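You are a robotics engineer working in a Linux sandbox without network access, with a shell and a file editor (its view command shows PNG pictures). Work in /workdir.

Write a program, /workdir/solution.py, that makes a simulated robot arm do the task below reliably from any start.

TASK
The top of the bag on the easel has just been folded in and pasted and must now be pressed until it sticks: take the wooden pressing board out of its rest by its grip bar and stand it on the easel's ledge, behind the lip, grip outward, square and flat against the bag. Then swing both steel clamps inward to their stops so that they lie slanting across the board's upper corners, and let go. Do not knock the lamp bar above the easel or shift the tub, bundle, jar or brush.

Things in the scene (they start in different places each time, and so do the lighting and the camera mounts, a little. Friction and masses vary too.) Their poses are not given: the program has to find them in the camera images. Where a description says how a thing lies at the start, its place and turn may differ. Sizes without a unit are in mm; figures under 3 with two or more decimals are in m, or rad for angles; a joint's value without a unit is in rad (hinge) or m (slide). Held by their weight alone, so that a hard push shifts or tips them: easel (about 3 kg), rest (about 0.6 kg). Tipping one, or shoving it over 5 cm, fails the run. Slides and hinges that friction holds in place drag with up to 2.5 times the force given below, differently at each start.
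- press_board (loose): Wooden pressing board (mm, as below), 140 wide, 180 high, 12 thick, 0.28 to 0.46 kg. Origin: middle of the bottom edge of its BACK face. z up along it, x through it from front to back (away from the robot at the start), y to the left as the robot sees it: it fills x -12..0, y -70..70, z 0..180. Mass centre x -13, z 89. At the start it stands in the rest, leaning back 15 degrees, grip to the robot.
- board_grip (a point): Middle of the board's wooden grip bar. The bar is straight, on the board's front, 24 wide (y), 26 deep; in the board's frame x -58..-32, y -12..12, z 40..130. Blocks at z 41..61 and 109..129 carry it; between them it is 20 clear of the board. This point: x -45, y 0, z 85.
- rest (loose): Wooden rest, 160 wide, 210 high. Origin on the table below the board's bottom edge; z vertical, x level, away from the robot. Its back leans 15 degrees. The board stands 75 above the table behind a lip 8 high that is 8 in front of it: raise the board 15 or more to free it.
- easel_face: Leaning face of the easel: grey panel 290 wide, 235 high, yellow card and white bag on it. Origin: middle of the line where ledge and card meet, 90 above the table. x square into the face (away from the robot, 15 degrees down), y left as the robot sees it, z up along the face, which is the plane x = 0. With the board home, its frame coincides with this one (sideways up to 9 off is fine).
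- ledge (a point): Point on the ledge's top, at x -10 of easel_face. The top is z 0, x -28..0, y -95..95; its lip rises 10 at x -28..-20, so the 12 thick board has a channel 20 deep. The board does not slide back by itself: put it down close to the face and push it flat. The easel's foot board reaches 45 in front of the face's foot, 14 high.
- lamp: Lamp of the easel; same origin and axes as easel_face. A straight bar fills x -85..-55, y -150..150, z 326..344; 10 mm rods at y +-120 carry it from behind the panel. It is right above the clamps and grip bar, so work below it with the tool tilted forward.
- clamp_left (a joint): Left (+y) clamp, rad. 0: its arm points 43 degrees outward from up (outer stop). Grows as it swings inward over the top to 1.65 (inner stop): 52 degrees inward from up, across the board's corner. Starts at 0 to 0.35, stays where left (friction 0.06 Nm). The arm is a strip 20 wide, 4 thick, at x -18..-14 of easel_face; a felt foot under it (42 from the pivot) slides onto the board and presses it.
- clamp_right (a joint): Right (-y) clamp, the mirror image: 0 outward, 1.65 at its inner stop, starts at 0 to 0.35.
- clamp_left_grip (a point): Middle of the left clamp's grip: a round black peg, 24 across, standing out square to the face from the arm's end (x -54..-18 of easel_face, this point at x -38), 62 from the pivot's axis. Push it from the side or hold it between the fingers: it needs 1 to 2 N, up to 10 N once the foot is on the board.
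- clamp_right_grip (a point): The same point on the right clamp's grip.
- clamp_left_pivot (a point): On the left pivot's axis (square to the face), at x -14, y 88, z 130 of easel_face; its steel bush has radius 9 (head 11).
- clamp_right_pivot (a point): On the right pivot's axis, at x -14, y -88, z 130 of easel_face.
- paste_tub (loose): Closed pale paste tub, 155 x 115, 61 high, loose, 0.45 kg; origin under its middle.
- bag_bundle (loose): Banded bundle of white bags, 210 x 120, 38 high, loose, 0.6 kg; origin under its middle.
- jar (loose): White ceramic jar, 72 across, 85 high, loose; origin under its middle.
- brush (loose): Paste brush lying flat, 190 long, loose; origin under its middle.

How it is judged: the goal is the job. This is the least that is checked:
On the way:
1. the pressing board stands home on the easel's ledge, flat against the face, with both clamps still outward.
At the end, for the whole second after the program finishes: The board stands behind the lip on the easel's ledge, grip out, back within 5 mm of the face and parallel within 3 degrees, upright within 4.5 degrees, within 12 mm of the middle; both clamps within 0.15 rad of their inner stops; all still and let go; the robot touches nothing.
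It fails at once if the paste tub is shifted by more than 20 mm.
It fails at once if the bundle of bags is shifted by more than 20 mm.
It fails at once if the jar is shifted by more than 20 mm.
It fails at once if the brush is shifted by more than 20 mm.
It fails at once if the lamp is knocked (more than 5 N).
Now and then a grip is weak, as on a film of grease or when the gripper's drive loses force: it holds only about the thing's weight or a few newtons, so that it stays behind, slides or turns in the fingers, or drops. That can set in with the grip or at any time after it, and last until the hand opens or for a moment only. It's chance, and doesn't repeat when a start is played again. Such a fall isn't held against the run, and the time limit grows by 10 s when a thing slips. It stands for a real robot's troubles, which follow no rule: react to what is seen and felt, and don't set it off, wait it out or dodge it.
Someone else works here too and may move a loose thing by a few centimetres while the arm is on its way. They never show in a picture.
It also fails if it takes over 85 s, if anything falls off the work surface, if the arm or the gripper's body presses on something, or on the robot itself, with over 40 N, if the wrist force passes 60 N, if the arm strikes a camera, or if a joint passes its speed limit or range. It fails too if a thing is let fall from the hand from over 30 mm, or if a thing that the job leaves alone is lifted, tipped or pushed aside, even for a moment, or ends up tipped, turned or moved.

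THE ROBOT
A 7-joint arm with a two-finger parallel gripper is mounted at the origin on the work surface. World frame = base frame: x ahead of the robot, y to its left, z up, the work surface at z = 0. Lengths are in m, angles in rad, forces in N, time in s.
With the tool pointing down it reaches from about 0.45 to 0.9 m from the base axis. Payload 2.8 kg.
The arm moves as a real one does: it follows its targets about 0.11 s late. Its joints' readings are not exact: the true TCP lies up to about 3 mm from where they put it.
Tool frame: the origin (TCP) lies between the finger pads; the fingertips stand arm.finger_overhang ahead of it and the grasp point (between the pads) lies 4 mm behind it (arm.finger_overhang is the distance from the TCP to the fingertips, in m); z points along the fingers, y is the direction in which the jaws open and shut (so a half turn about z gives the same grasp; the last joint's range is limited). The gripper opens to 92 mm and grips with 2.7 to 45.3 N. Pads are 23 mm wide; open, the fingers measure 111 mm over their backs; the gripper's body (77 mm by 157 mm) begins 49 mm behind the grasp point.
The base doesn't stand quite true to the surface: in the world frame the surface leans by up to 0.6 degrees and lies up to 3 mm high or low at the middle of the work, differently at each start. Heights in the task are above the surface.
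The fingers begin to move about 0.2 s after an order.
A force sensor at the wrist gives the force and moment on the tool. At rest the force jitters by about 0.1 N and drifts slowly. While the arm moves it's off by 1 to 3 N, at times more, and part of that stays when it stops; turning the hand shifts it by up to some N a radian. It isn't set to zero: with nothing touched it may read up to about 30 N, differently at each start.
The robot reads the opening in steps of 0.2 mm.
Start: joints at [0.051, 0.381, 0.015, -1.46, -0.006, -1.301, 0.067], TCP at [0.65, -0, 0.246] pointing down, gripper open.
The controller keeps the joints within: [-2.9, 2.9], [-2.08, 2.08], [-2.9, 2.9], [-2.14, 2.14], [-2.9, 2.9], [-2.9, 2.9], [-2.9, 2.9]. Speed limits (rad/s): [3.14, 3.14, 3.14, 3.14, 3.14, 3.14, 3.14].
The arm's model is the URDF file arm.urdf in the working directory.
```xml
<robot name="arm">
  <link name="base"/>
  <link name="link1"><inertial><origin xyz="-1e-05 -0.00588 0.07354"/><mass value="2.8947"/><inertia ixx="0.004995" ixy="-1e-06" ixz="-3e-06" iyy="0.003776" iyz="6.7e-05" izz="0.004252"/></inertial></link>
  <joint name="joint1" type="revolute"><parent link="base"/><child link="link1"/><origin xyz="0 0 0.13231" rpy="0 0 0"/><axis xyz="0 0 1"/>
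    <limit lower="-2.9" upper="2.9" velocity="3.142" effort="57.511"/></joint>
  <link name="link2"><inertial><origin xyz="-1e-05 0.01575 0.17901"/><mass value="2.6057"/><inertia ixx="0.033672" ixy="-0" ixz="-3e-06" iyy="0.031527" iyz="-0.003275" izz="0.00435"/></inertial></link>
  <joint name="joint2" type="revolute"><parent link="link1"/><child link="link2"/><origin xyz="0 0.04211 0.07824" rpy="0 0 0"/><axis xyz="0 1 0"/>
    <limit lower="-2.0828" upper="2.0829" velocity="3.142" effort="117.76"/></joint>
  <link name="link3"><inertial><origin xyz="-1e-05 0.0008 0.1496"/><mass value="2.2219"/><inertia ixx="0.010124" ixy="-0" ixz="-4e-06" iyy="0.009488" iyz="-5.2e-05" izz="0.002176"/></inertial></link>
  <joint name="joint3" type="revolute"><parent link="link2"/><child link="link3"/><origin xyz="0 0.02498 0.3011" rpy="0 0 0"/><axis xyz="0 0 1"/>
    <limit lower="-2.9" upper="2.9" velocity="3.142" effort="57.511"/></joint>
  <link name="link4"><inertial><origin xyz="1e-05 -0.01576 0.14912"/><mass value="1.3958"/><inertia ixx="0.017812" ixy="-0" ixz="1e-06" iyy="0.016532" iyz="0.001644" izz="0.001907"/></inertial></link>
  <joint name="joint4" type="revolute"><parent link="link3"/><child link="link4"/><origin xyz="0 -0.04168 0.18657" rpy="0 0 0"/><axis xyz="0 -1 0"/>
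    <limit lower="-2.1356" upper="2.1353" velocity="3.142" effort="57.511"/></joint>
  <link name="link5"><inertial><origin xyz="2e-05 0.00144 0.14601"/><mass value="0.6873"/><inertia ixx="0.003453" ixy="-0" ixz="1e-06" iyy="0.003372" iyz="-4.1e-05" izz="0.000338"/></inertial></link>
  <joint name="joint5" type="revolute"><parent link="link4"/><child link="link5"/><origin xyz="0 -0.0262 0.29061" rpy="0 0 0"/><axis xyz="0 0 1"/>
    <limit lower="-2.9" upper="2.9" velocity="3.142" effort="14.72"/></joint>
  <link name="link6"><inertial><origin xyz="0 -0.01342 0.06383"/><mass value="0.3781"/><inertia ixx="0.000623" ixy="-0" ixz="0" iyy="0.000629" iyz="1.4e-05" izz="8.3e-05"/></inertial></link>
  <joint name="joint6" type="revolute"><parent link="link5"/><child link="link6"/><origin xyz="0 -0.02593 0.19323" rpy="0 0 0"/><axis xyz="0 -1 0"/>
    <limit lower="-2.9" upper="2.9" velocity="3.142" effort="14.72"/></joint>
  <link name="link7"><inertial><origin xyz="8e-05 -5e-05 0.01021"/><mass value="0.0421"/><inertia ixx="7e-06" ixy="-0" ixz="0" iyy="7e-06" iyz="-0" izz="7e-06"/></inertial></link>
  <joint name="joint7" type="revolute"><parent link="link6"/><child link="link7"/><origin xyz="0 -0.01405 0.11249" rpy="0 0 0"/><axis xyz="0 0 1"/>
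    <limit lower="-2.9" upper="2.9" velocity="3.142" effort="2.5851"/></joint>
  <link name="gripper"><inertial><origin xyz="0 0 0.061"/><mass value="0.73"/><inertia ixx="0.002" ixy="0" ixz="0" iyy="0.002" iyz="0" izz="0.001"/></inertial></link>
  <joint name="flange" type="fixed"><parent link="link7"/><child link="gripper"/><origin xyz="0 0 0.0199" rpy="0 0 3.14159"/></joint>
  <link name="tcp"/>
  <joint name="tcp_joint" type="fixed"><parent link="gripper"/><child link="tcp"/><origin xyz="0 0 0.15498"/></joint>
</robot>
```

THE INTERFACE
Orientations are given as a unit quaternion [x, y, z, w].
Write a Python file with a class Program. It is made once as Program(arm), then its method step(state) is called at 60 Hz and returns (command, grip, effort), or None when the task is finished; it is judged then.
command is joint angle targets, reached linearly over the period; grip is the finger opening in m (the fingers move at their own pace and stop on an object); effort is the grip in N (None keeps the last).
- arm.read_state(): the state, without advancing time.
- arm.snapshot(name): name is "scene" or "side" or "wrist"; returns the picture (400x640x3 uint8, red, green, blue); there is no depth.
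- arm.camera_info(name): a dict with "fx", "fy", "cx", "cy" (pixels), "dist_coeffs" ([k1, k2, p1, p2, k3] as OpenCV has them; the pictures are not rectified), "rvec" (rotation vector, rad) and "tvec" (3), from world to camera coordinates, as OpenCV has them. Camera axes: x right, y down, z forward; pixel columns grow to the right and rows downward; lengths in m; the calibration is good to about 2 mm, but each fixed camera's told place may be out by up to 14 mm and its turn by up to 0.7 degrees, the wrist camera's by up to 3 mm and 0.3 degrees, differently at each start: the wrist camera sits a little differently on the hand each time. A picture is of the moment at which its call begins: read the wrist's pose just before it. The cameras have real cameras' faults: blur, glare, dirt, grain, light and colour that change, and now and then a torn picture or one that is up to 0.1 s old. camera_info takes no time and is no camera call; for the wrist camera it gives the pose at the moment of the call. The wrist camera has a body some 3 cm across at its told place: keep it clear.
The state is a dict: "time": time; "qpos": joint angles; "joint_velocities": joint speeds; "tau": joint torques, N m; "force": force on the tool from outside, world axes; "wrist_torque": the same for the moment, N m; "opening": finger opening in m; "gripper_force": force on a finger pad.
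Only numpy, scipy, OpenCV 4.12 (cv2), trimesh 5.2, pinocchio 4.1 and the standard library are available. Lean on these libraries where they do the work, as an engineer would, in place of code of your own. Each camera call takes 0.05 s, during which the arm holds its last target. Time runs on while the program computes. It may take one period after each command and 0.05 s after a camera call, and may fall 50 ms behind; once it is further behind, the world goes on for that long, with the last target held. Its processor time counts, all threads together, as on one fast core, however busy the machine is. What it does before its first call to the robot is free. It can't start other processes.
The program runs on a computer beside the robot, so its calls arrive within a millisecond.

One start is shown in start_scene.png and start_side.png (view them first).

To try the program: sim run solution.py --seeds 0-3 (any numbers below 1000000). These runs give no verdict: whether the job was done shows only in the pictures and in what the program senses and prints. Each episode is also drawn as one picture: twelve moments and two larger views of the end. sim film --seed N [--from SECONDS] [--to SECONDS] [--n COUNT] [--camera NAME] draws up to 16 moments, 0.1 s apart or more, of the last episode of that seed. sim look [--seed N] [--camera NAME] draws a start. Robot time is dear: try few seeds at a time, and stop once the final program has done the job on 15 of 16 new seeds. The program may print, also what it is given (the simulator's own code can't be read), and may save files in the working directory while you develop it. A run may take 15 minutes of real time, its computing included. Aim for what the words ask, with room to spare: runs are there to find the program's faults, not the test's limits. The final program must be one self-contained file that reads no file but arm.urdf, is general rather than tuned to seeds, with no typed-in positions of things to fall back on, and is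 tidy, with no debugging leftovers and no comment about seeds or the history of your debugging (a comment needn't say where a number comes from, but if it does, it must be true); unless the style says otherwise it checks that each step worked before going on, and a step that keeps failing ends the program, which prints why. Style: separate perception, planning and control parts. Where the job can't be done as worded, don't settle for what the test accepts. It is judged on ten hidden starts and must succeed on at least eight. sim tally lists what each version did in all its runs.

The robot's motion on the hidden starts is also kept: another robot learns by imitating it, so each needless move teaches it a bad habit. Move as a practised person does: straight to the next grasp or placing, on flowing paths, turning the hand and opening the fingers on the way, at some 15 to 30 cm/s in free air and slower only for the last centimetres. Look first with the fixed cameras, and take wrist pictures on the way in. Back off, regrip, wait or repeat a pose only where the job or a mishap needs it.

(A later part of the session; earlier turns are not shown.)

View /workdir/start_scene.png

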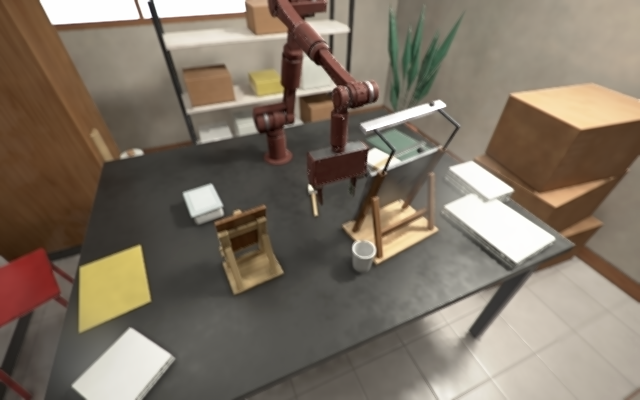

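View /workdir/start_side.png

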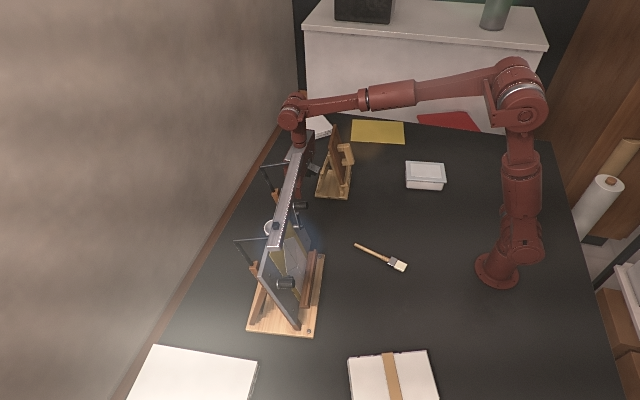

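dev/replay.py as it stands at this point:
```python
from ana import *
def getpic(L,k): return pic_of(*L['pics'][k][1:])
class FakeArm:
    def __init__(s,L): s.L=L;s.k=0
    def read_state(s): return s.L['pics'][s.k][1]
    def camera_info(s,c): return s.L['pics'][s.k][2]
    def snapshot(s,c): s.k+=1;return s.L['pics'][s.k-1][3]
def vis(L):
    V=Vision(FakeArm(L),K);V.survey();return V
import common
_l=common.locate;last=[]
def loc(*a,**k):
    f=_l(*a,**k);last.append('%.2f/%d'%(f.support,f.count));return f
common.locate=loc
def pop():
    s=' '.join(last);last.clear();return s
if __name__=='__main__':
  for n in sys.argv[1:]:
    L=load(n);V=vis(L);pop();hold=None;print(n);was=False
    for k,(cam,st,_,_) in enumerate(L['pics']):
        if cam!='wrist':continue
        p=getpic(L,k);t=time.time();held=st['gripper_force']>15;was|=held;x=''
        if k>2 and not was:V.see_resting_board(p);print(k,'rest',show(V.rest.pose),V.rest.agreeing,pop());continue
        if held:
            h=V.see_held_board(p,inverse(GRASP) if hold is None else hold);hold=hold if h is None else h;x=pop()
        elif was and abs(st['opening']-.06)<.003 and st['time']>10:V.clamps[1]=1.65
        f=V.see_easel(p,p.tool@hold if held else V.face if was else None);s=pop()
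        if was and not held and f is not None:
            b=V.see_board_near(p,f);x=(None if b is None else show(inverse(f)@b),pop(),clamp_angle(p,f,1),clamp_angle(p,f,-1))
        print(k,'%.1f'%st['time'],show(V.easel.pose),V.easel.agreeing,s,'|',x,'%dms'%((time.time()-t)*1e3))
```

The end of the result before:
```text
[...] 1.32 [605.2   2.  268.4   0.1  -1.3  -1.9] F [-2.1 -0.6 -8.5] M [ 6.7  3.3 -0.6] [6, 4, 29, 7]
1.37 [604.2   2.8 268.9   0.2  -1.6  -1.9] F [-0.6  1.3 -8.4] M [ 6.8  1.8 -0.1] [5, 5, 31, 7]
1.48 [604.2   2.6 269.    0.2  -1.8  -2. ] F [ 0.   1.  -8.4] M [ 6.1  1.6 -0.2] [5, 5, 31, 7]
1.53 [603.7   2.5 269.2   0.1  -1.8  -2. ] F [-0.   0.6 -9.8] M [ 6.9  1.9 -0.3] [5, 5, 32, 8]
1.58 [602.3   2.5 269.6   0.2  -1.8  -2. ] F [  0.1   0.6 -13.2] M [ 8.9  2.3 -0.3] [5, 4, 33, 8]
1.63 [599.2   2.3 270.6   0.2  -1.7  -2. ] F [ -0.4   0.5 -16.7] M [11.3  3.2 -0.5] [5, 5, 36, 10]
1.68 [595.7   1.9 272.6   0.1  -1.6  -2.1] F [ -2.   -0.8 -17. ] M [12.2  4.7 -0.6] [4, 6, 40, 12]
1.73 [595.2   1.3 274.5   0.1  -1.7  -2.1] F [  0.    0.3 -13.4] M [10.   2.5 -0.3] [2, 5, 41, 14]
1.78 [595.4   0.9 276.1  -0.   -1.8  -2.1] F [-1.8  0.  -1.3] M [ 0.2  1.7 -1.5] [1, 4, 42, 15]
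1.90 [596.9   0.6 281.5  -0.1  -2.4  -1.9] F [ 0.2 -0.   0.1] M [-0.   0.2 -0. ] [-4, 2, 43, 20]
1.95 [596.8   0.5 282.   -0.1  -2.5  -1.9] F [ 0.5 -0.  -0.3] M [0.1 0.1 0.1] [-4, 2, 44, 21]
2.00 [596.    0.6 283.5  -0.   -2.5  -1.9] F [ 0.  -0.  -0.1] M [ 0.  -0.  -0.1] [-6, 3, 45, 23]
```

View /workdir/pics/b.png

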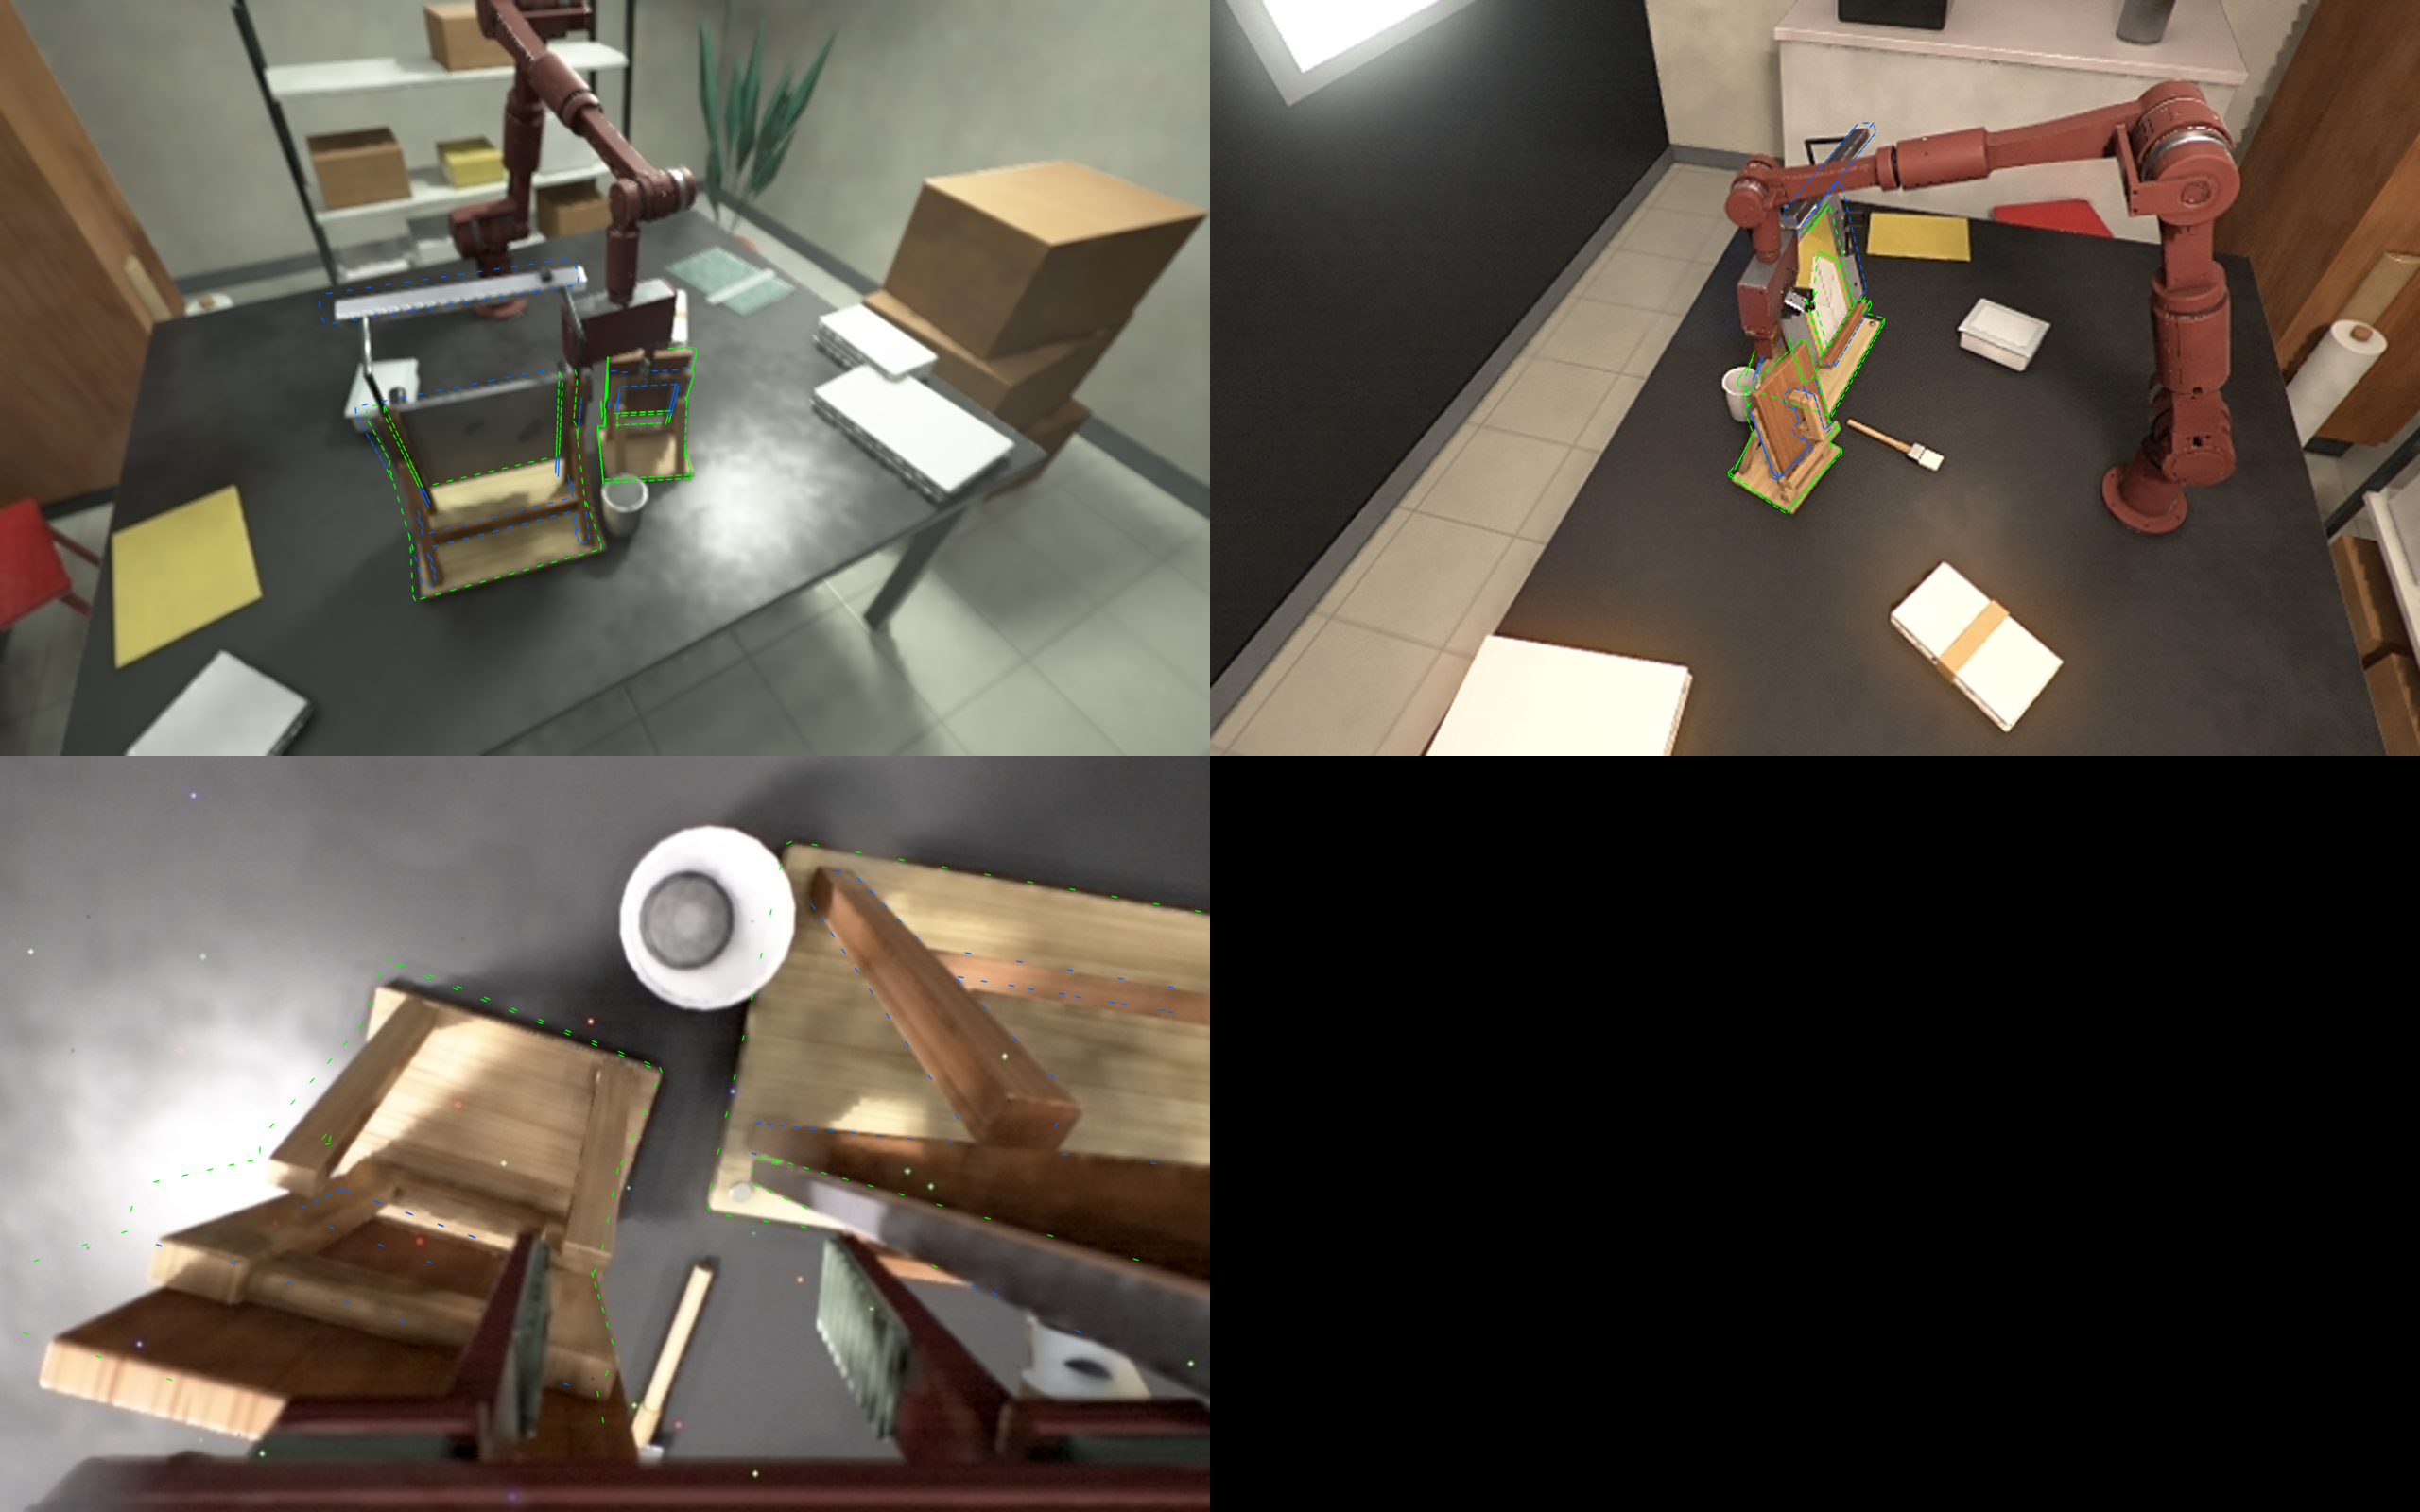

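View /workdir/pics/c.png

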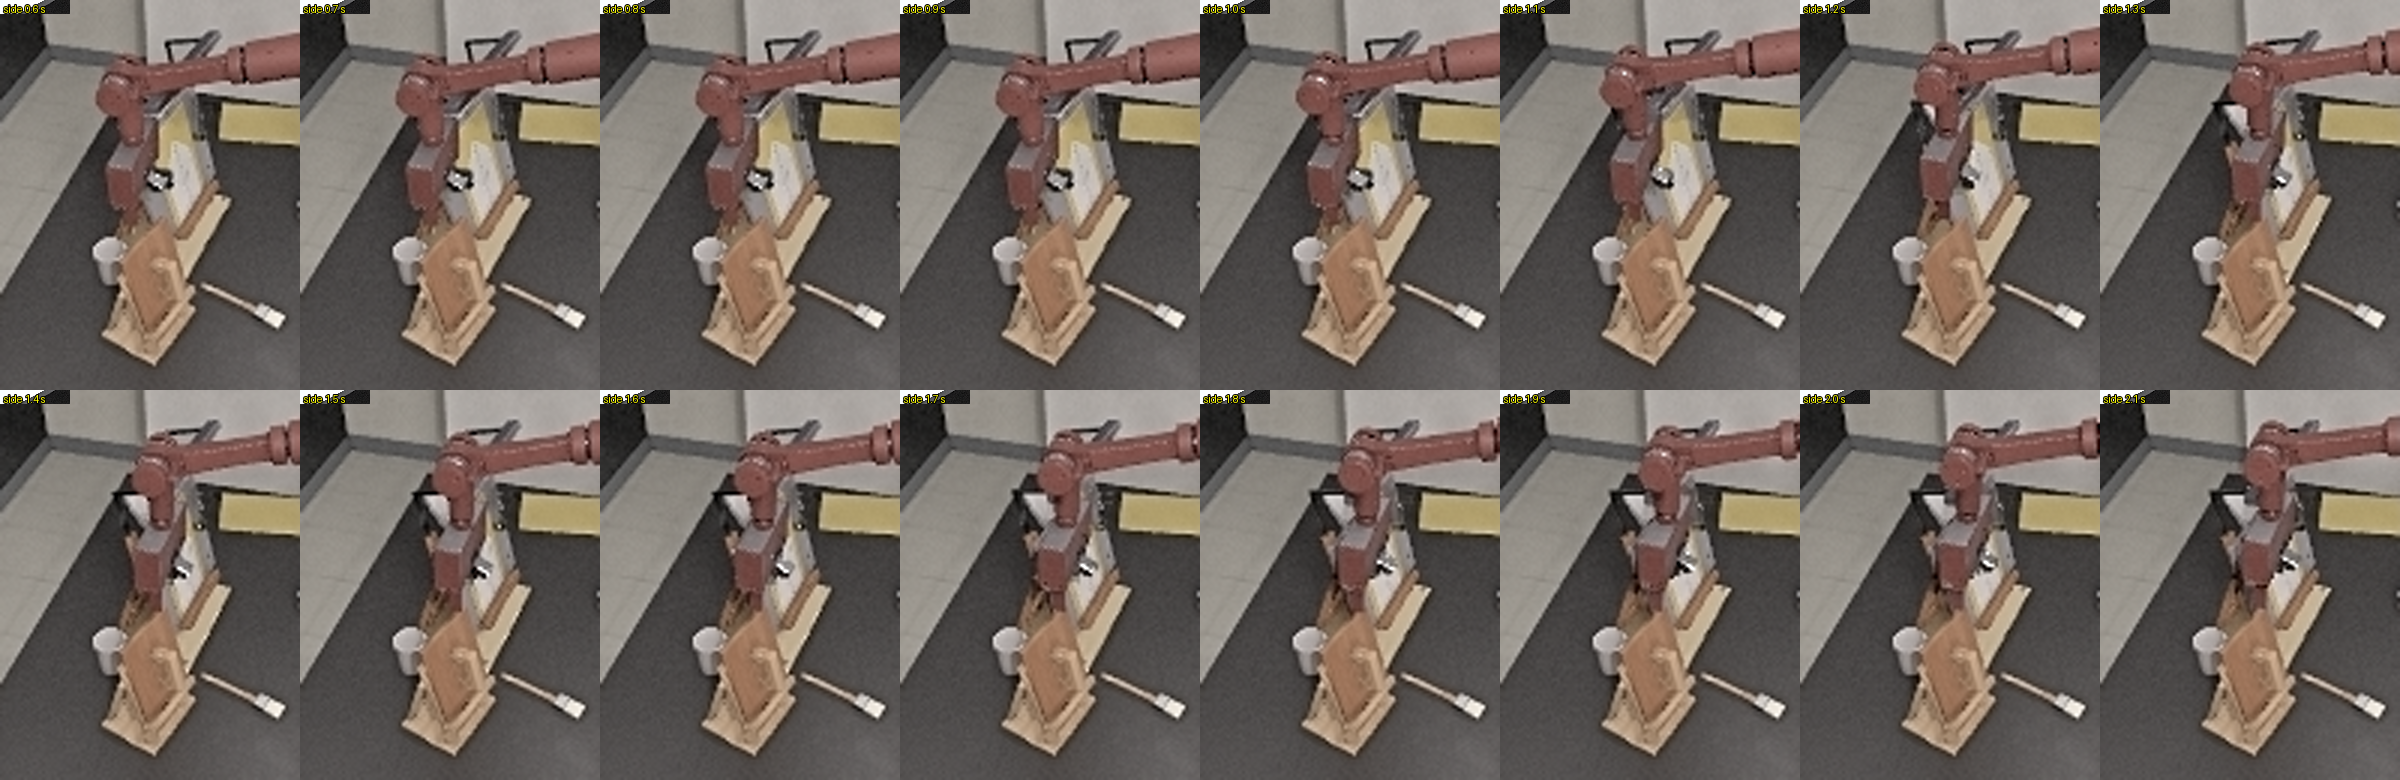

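```bash
cd /workdir/dev; cat > handfit.py <<'E'
from replay import *
def wire(o,p,T,x,y,z,c,tr):
    P=grid(x,y,z)*MM;U=tr(p.project(apply(T,P))[0])
    for i in range(8):
        for j in range(i):
            if (P[i]!=P[j]).sum()==1:cv2.line(o,tuple((U[i]*16).astype(int)),tuple((U[j]*16).astype(int)),c,1,cv2.LINE_AA,4)
def crop(p,T,boxes,s=6,h=150,w=100):
    c=p.project(apply(T,[0,0,-.12]))[0];x0,y0=int(c[0]-w/2),int(c[1]-h/2)
    im=np.clip((p.rgb[...,::-1]/255)**.6*255,0,255).astype('u1');im=cv2.copyMakeBorder(im,100,100,100,100,0)[y0+100:y0+100+h,x0+100:x0+100+w]
    o=cv2.resize(im,None,fx=s,fy=s,interpolation=cv2.INTER_CUBIC)
    for b,cl in boxes:wire(o,p,T,*b,cl,lambda U:(U-[x0,y0]+.5)*s-.5)
    return o
if __name__=='__main__':
    B=[(((-38.5,38.5),(-78.5,78.5),(-155,-53)),(0,255,0)),(((-11,11),(46,55),(-20,8)),(255,255,0)),(((-11,11),(-55,-46),(-20,8)),(255,255,0)),(((61,91),(-33,-3),(-150,-120)),(0,255,255))]
    ims=[]
    for c in('side','scene'):
        for k in (2,4,9,13):
            D=pickle.load(open(sorted(glob.glob('/workdir/data/start*'))[k],'rb'));p=pic_of(D['st'],*D[c]);ims.append(crop(p,p.tool,B))
    mont(ims,4,'/workdir/pics/b.png');print(inverse(p.tool)@inverse(pic_of(D['st'],*D['wrist']).view))
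E
timeout 100 python3 handfit.py
```

View /workdir/pics/b.png

```text
[[ 0.  -1.  -0.3  0.1]
 [ 1.   0.   0.  -0. ]
 [ 0.  -0.3  1.  -0.1]
 [ 0.   0.   0.   1. ]]
```

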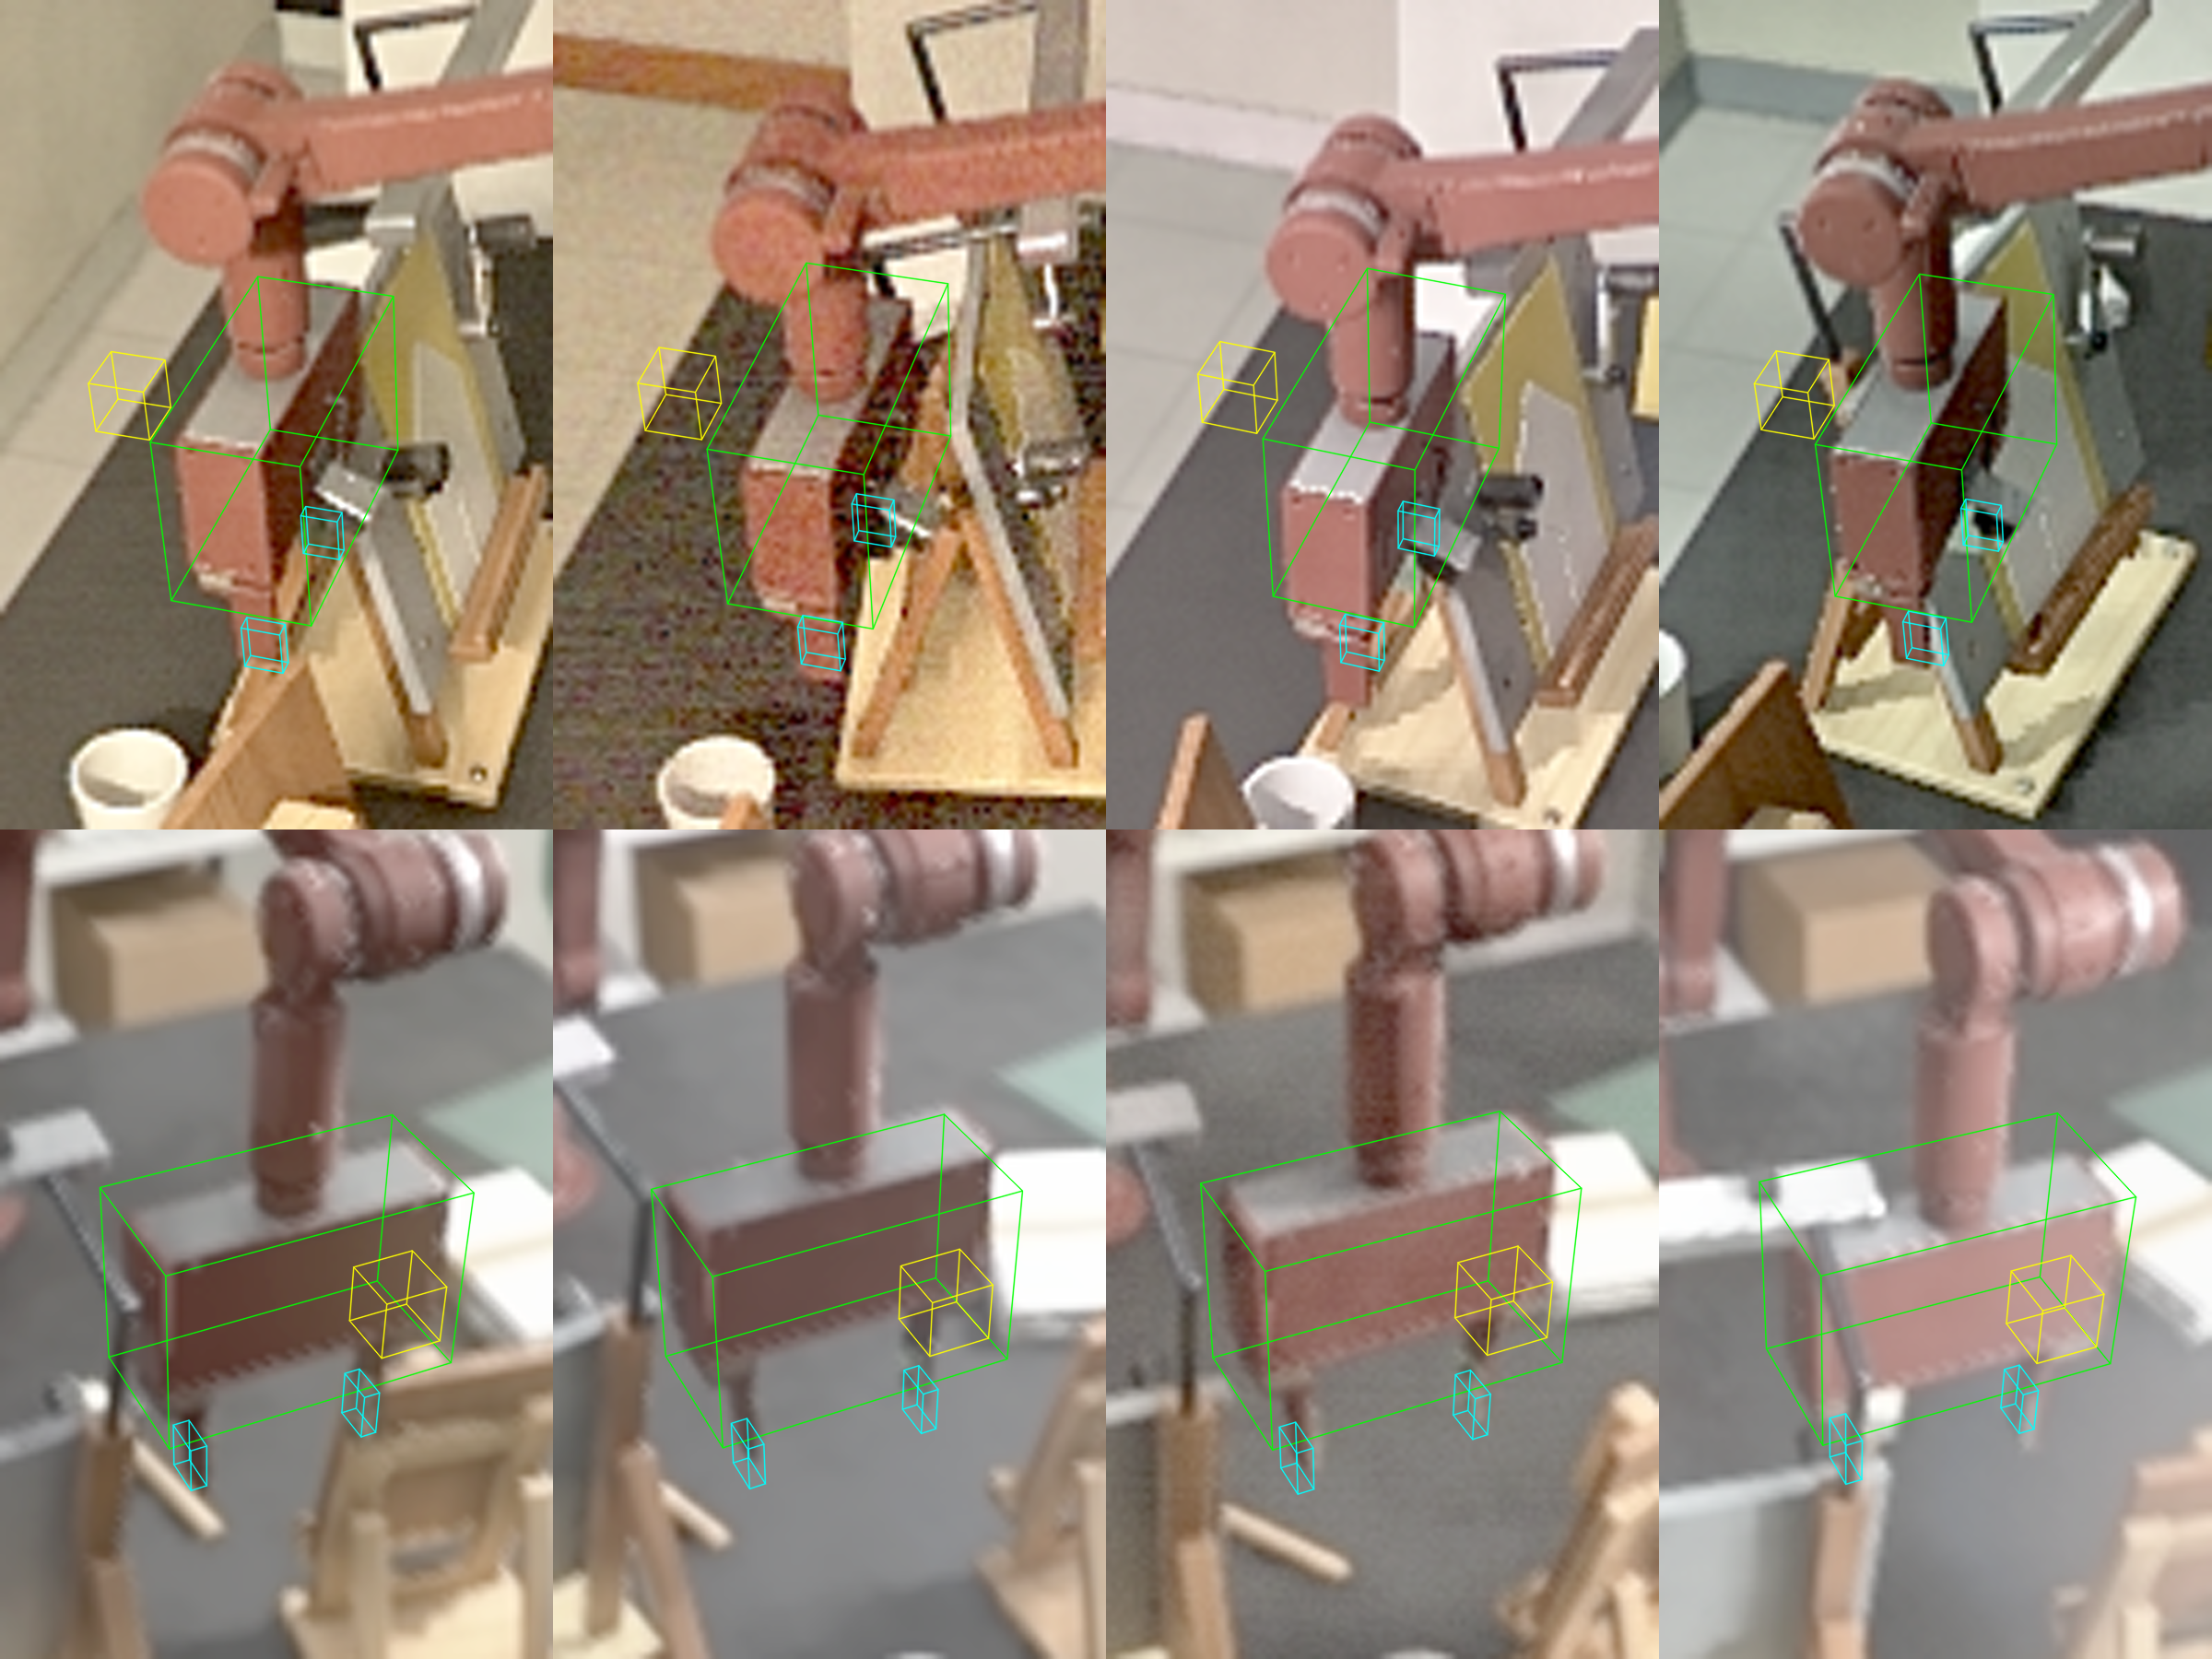

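```bash
cd /workdir/dev; timeout 300 python3 - <<'E'
from replay import *
for f in sorted(glob.glob('/workdir/data/run*')):
    L=load(f)
    if len(L['pics'])<3 or L['pics'][2][0]!='wrist':continue
    tr=[p for k,n,g,p,s,c,sg in L['fits'] if n=='standing_board' and s>.6 and k<8]
    if not tr:continue
    V=vis(L);p=getpic(L,2);V.see_easel(p);o=placed(EASEL,V.easel.pose)
    r=locate(V.near_rest,V.rest.pose,p,spread_of(10,10,3,.3,.3,3),o);T=inverse(tr[-1])
    print(f[-11:-4],show(tr[-1])[[0,1]],'survey',show(T@V.rest.pose)[[0,1,5]],'wrist',show(T@r.pose)[[0,1,2,5]],'%.2f %d'%(r.support,r.count))
E
```

```text
1987.68 [ 563.  -160.3] survey [ 7.3 -1.8 -0.2] wrist [ 2.  -5.1  5.9  0.4] 0.65 151
1993.43 [ 612.9 -224.6] survey [-7.4  8.2 -0.3] wrist [ 2.9 -3.8  0.1 -0.2] 0.67 141
2423.48 [581.1 232.2] survey [-2.6 -2.2  2.7] wrist [-0.2 -0.3  5.1  0.2] 0.80 199
2425.08 [600.9 131.3] survey [-0.2  0.8  0. ] wrist [-0.3 -1.4  4.9  0.2] 0.70 209
2425.62 [621.3 221.4] survey [-11.6   7.5   0.7] wrist [-4.2  3.1  0.8  0.7] 0.67 189
2425.82 [593.8 112.3] survey [ 9.1 18.9  1. ] wrist [-0.8 -1.3  2.9  0.3] 0.71 224
2437.31 [619.1  99.6] survey [ 3.8  3.7 -1.5] wrist [ 0.8 -4.8 -1.   0.1] 0.63 201
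2443.57 [627.4 217.5] survey [-2.4  8.4  1.5] wrist [-3.3  0.9 -1.6 -0.3] 0.64 187
3075.79 [600.2 131.3] survey [ 0.5  0.9 -0.2] wrist [ 0.4 -1.2  4.5 -0. ] 0.69 208
3077.09 [620.9 221.3] survey [-11.1   7.6   0.4] wrist [-4.2  4.1 -0.2  0.3] 0.71 185
3080.59 [593.1 112.7] survey [ 9.8 18.6  1.1] wrist [ 0.1 -1.6  2.8  0.3] 0.71 221
3229.84 [582.6 233. ] survey [-4.3 -2.7  2.6] wrist [-1.9 -0.6  9.   0.1] 0.78 199
3262.28 [ 567.8 -159.7] survey [ 2.5 -2.3  0.3] wrist [-2.8 -5.7 15.3  0.9] 0.66 151
3459.72 [621.5 100.2] survey [ 1.3  3.6 -1.6] wrist [-1.6 -3.7  3.9 -0. ] 0.66 223
3510.96 [627.  217.8] survey [-2.1  8.   1.5] wrist [-3.  -0.6 -1.7 -0.1] 0.62 188
3563.59 [ 606.9 -179.9] survey [25.6 -0.  -0.7] wrist [ 2.3 -0.1  4.1  0.4] 0.81 160
4025.58 [ 608.6 -178.6] survey [23.8 -1.4 -1. ] wrist [ 0.5 -1.3  6.6  0. ] 0.81 161
4265.39 [ 547.7 -232.6] survey [-2.8 -3.7  0.7] wrist [ 4.7 -2.3  8.7 -0.1] 0.72 80
4479.40 [600.1 176.9] survey [ 3.5 -0.8  1.2] wrist [-2.   0.4  5.8  1.3] 0.69 291
4532.99 [ 556.5 -139. ] survey [ 5.5  2.  -0.1] wrist [-0.4 -8.8  3.7 -0.4] 0.71 173
4735.18 [ 573.4 -225.5] survey [-1.   6.7 -0.9] wrist [ 2.1 -0.1 -1.6  0.1] 0.81 115
4725.16 [ 573.3 -225.8] survey [-3.9  3.4 -1.4] wrist [ 1.9  0.4 -1.2 -0.1] 0.86 138
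5101.36 [575.9  90. ] survey [ 7.2 12.5 -4.3] wrist [0.6 0.8 1.3 1.6] 0.50 173
```

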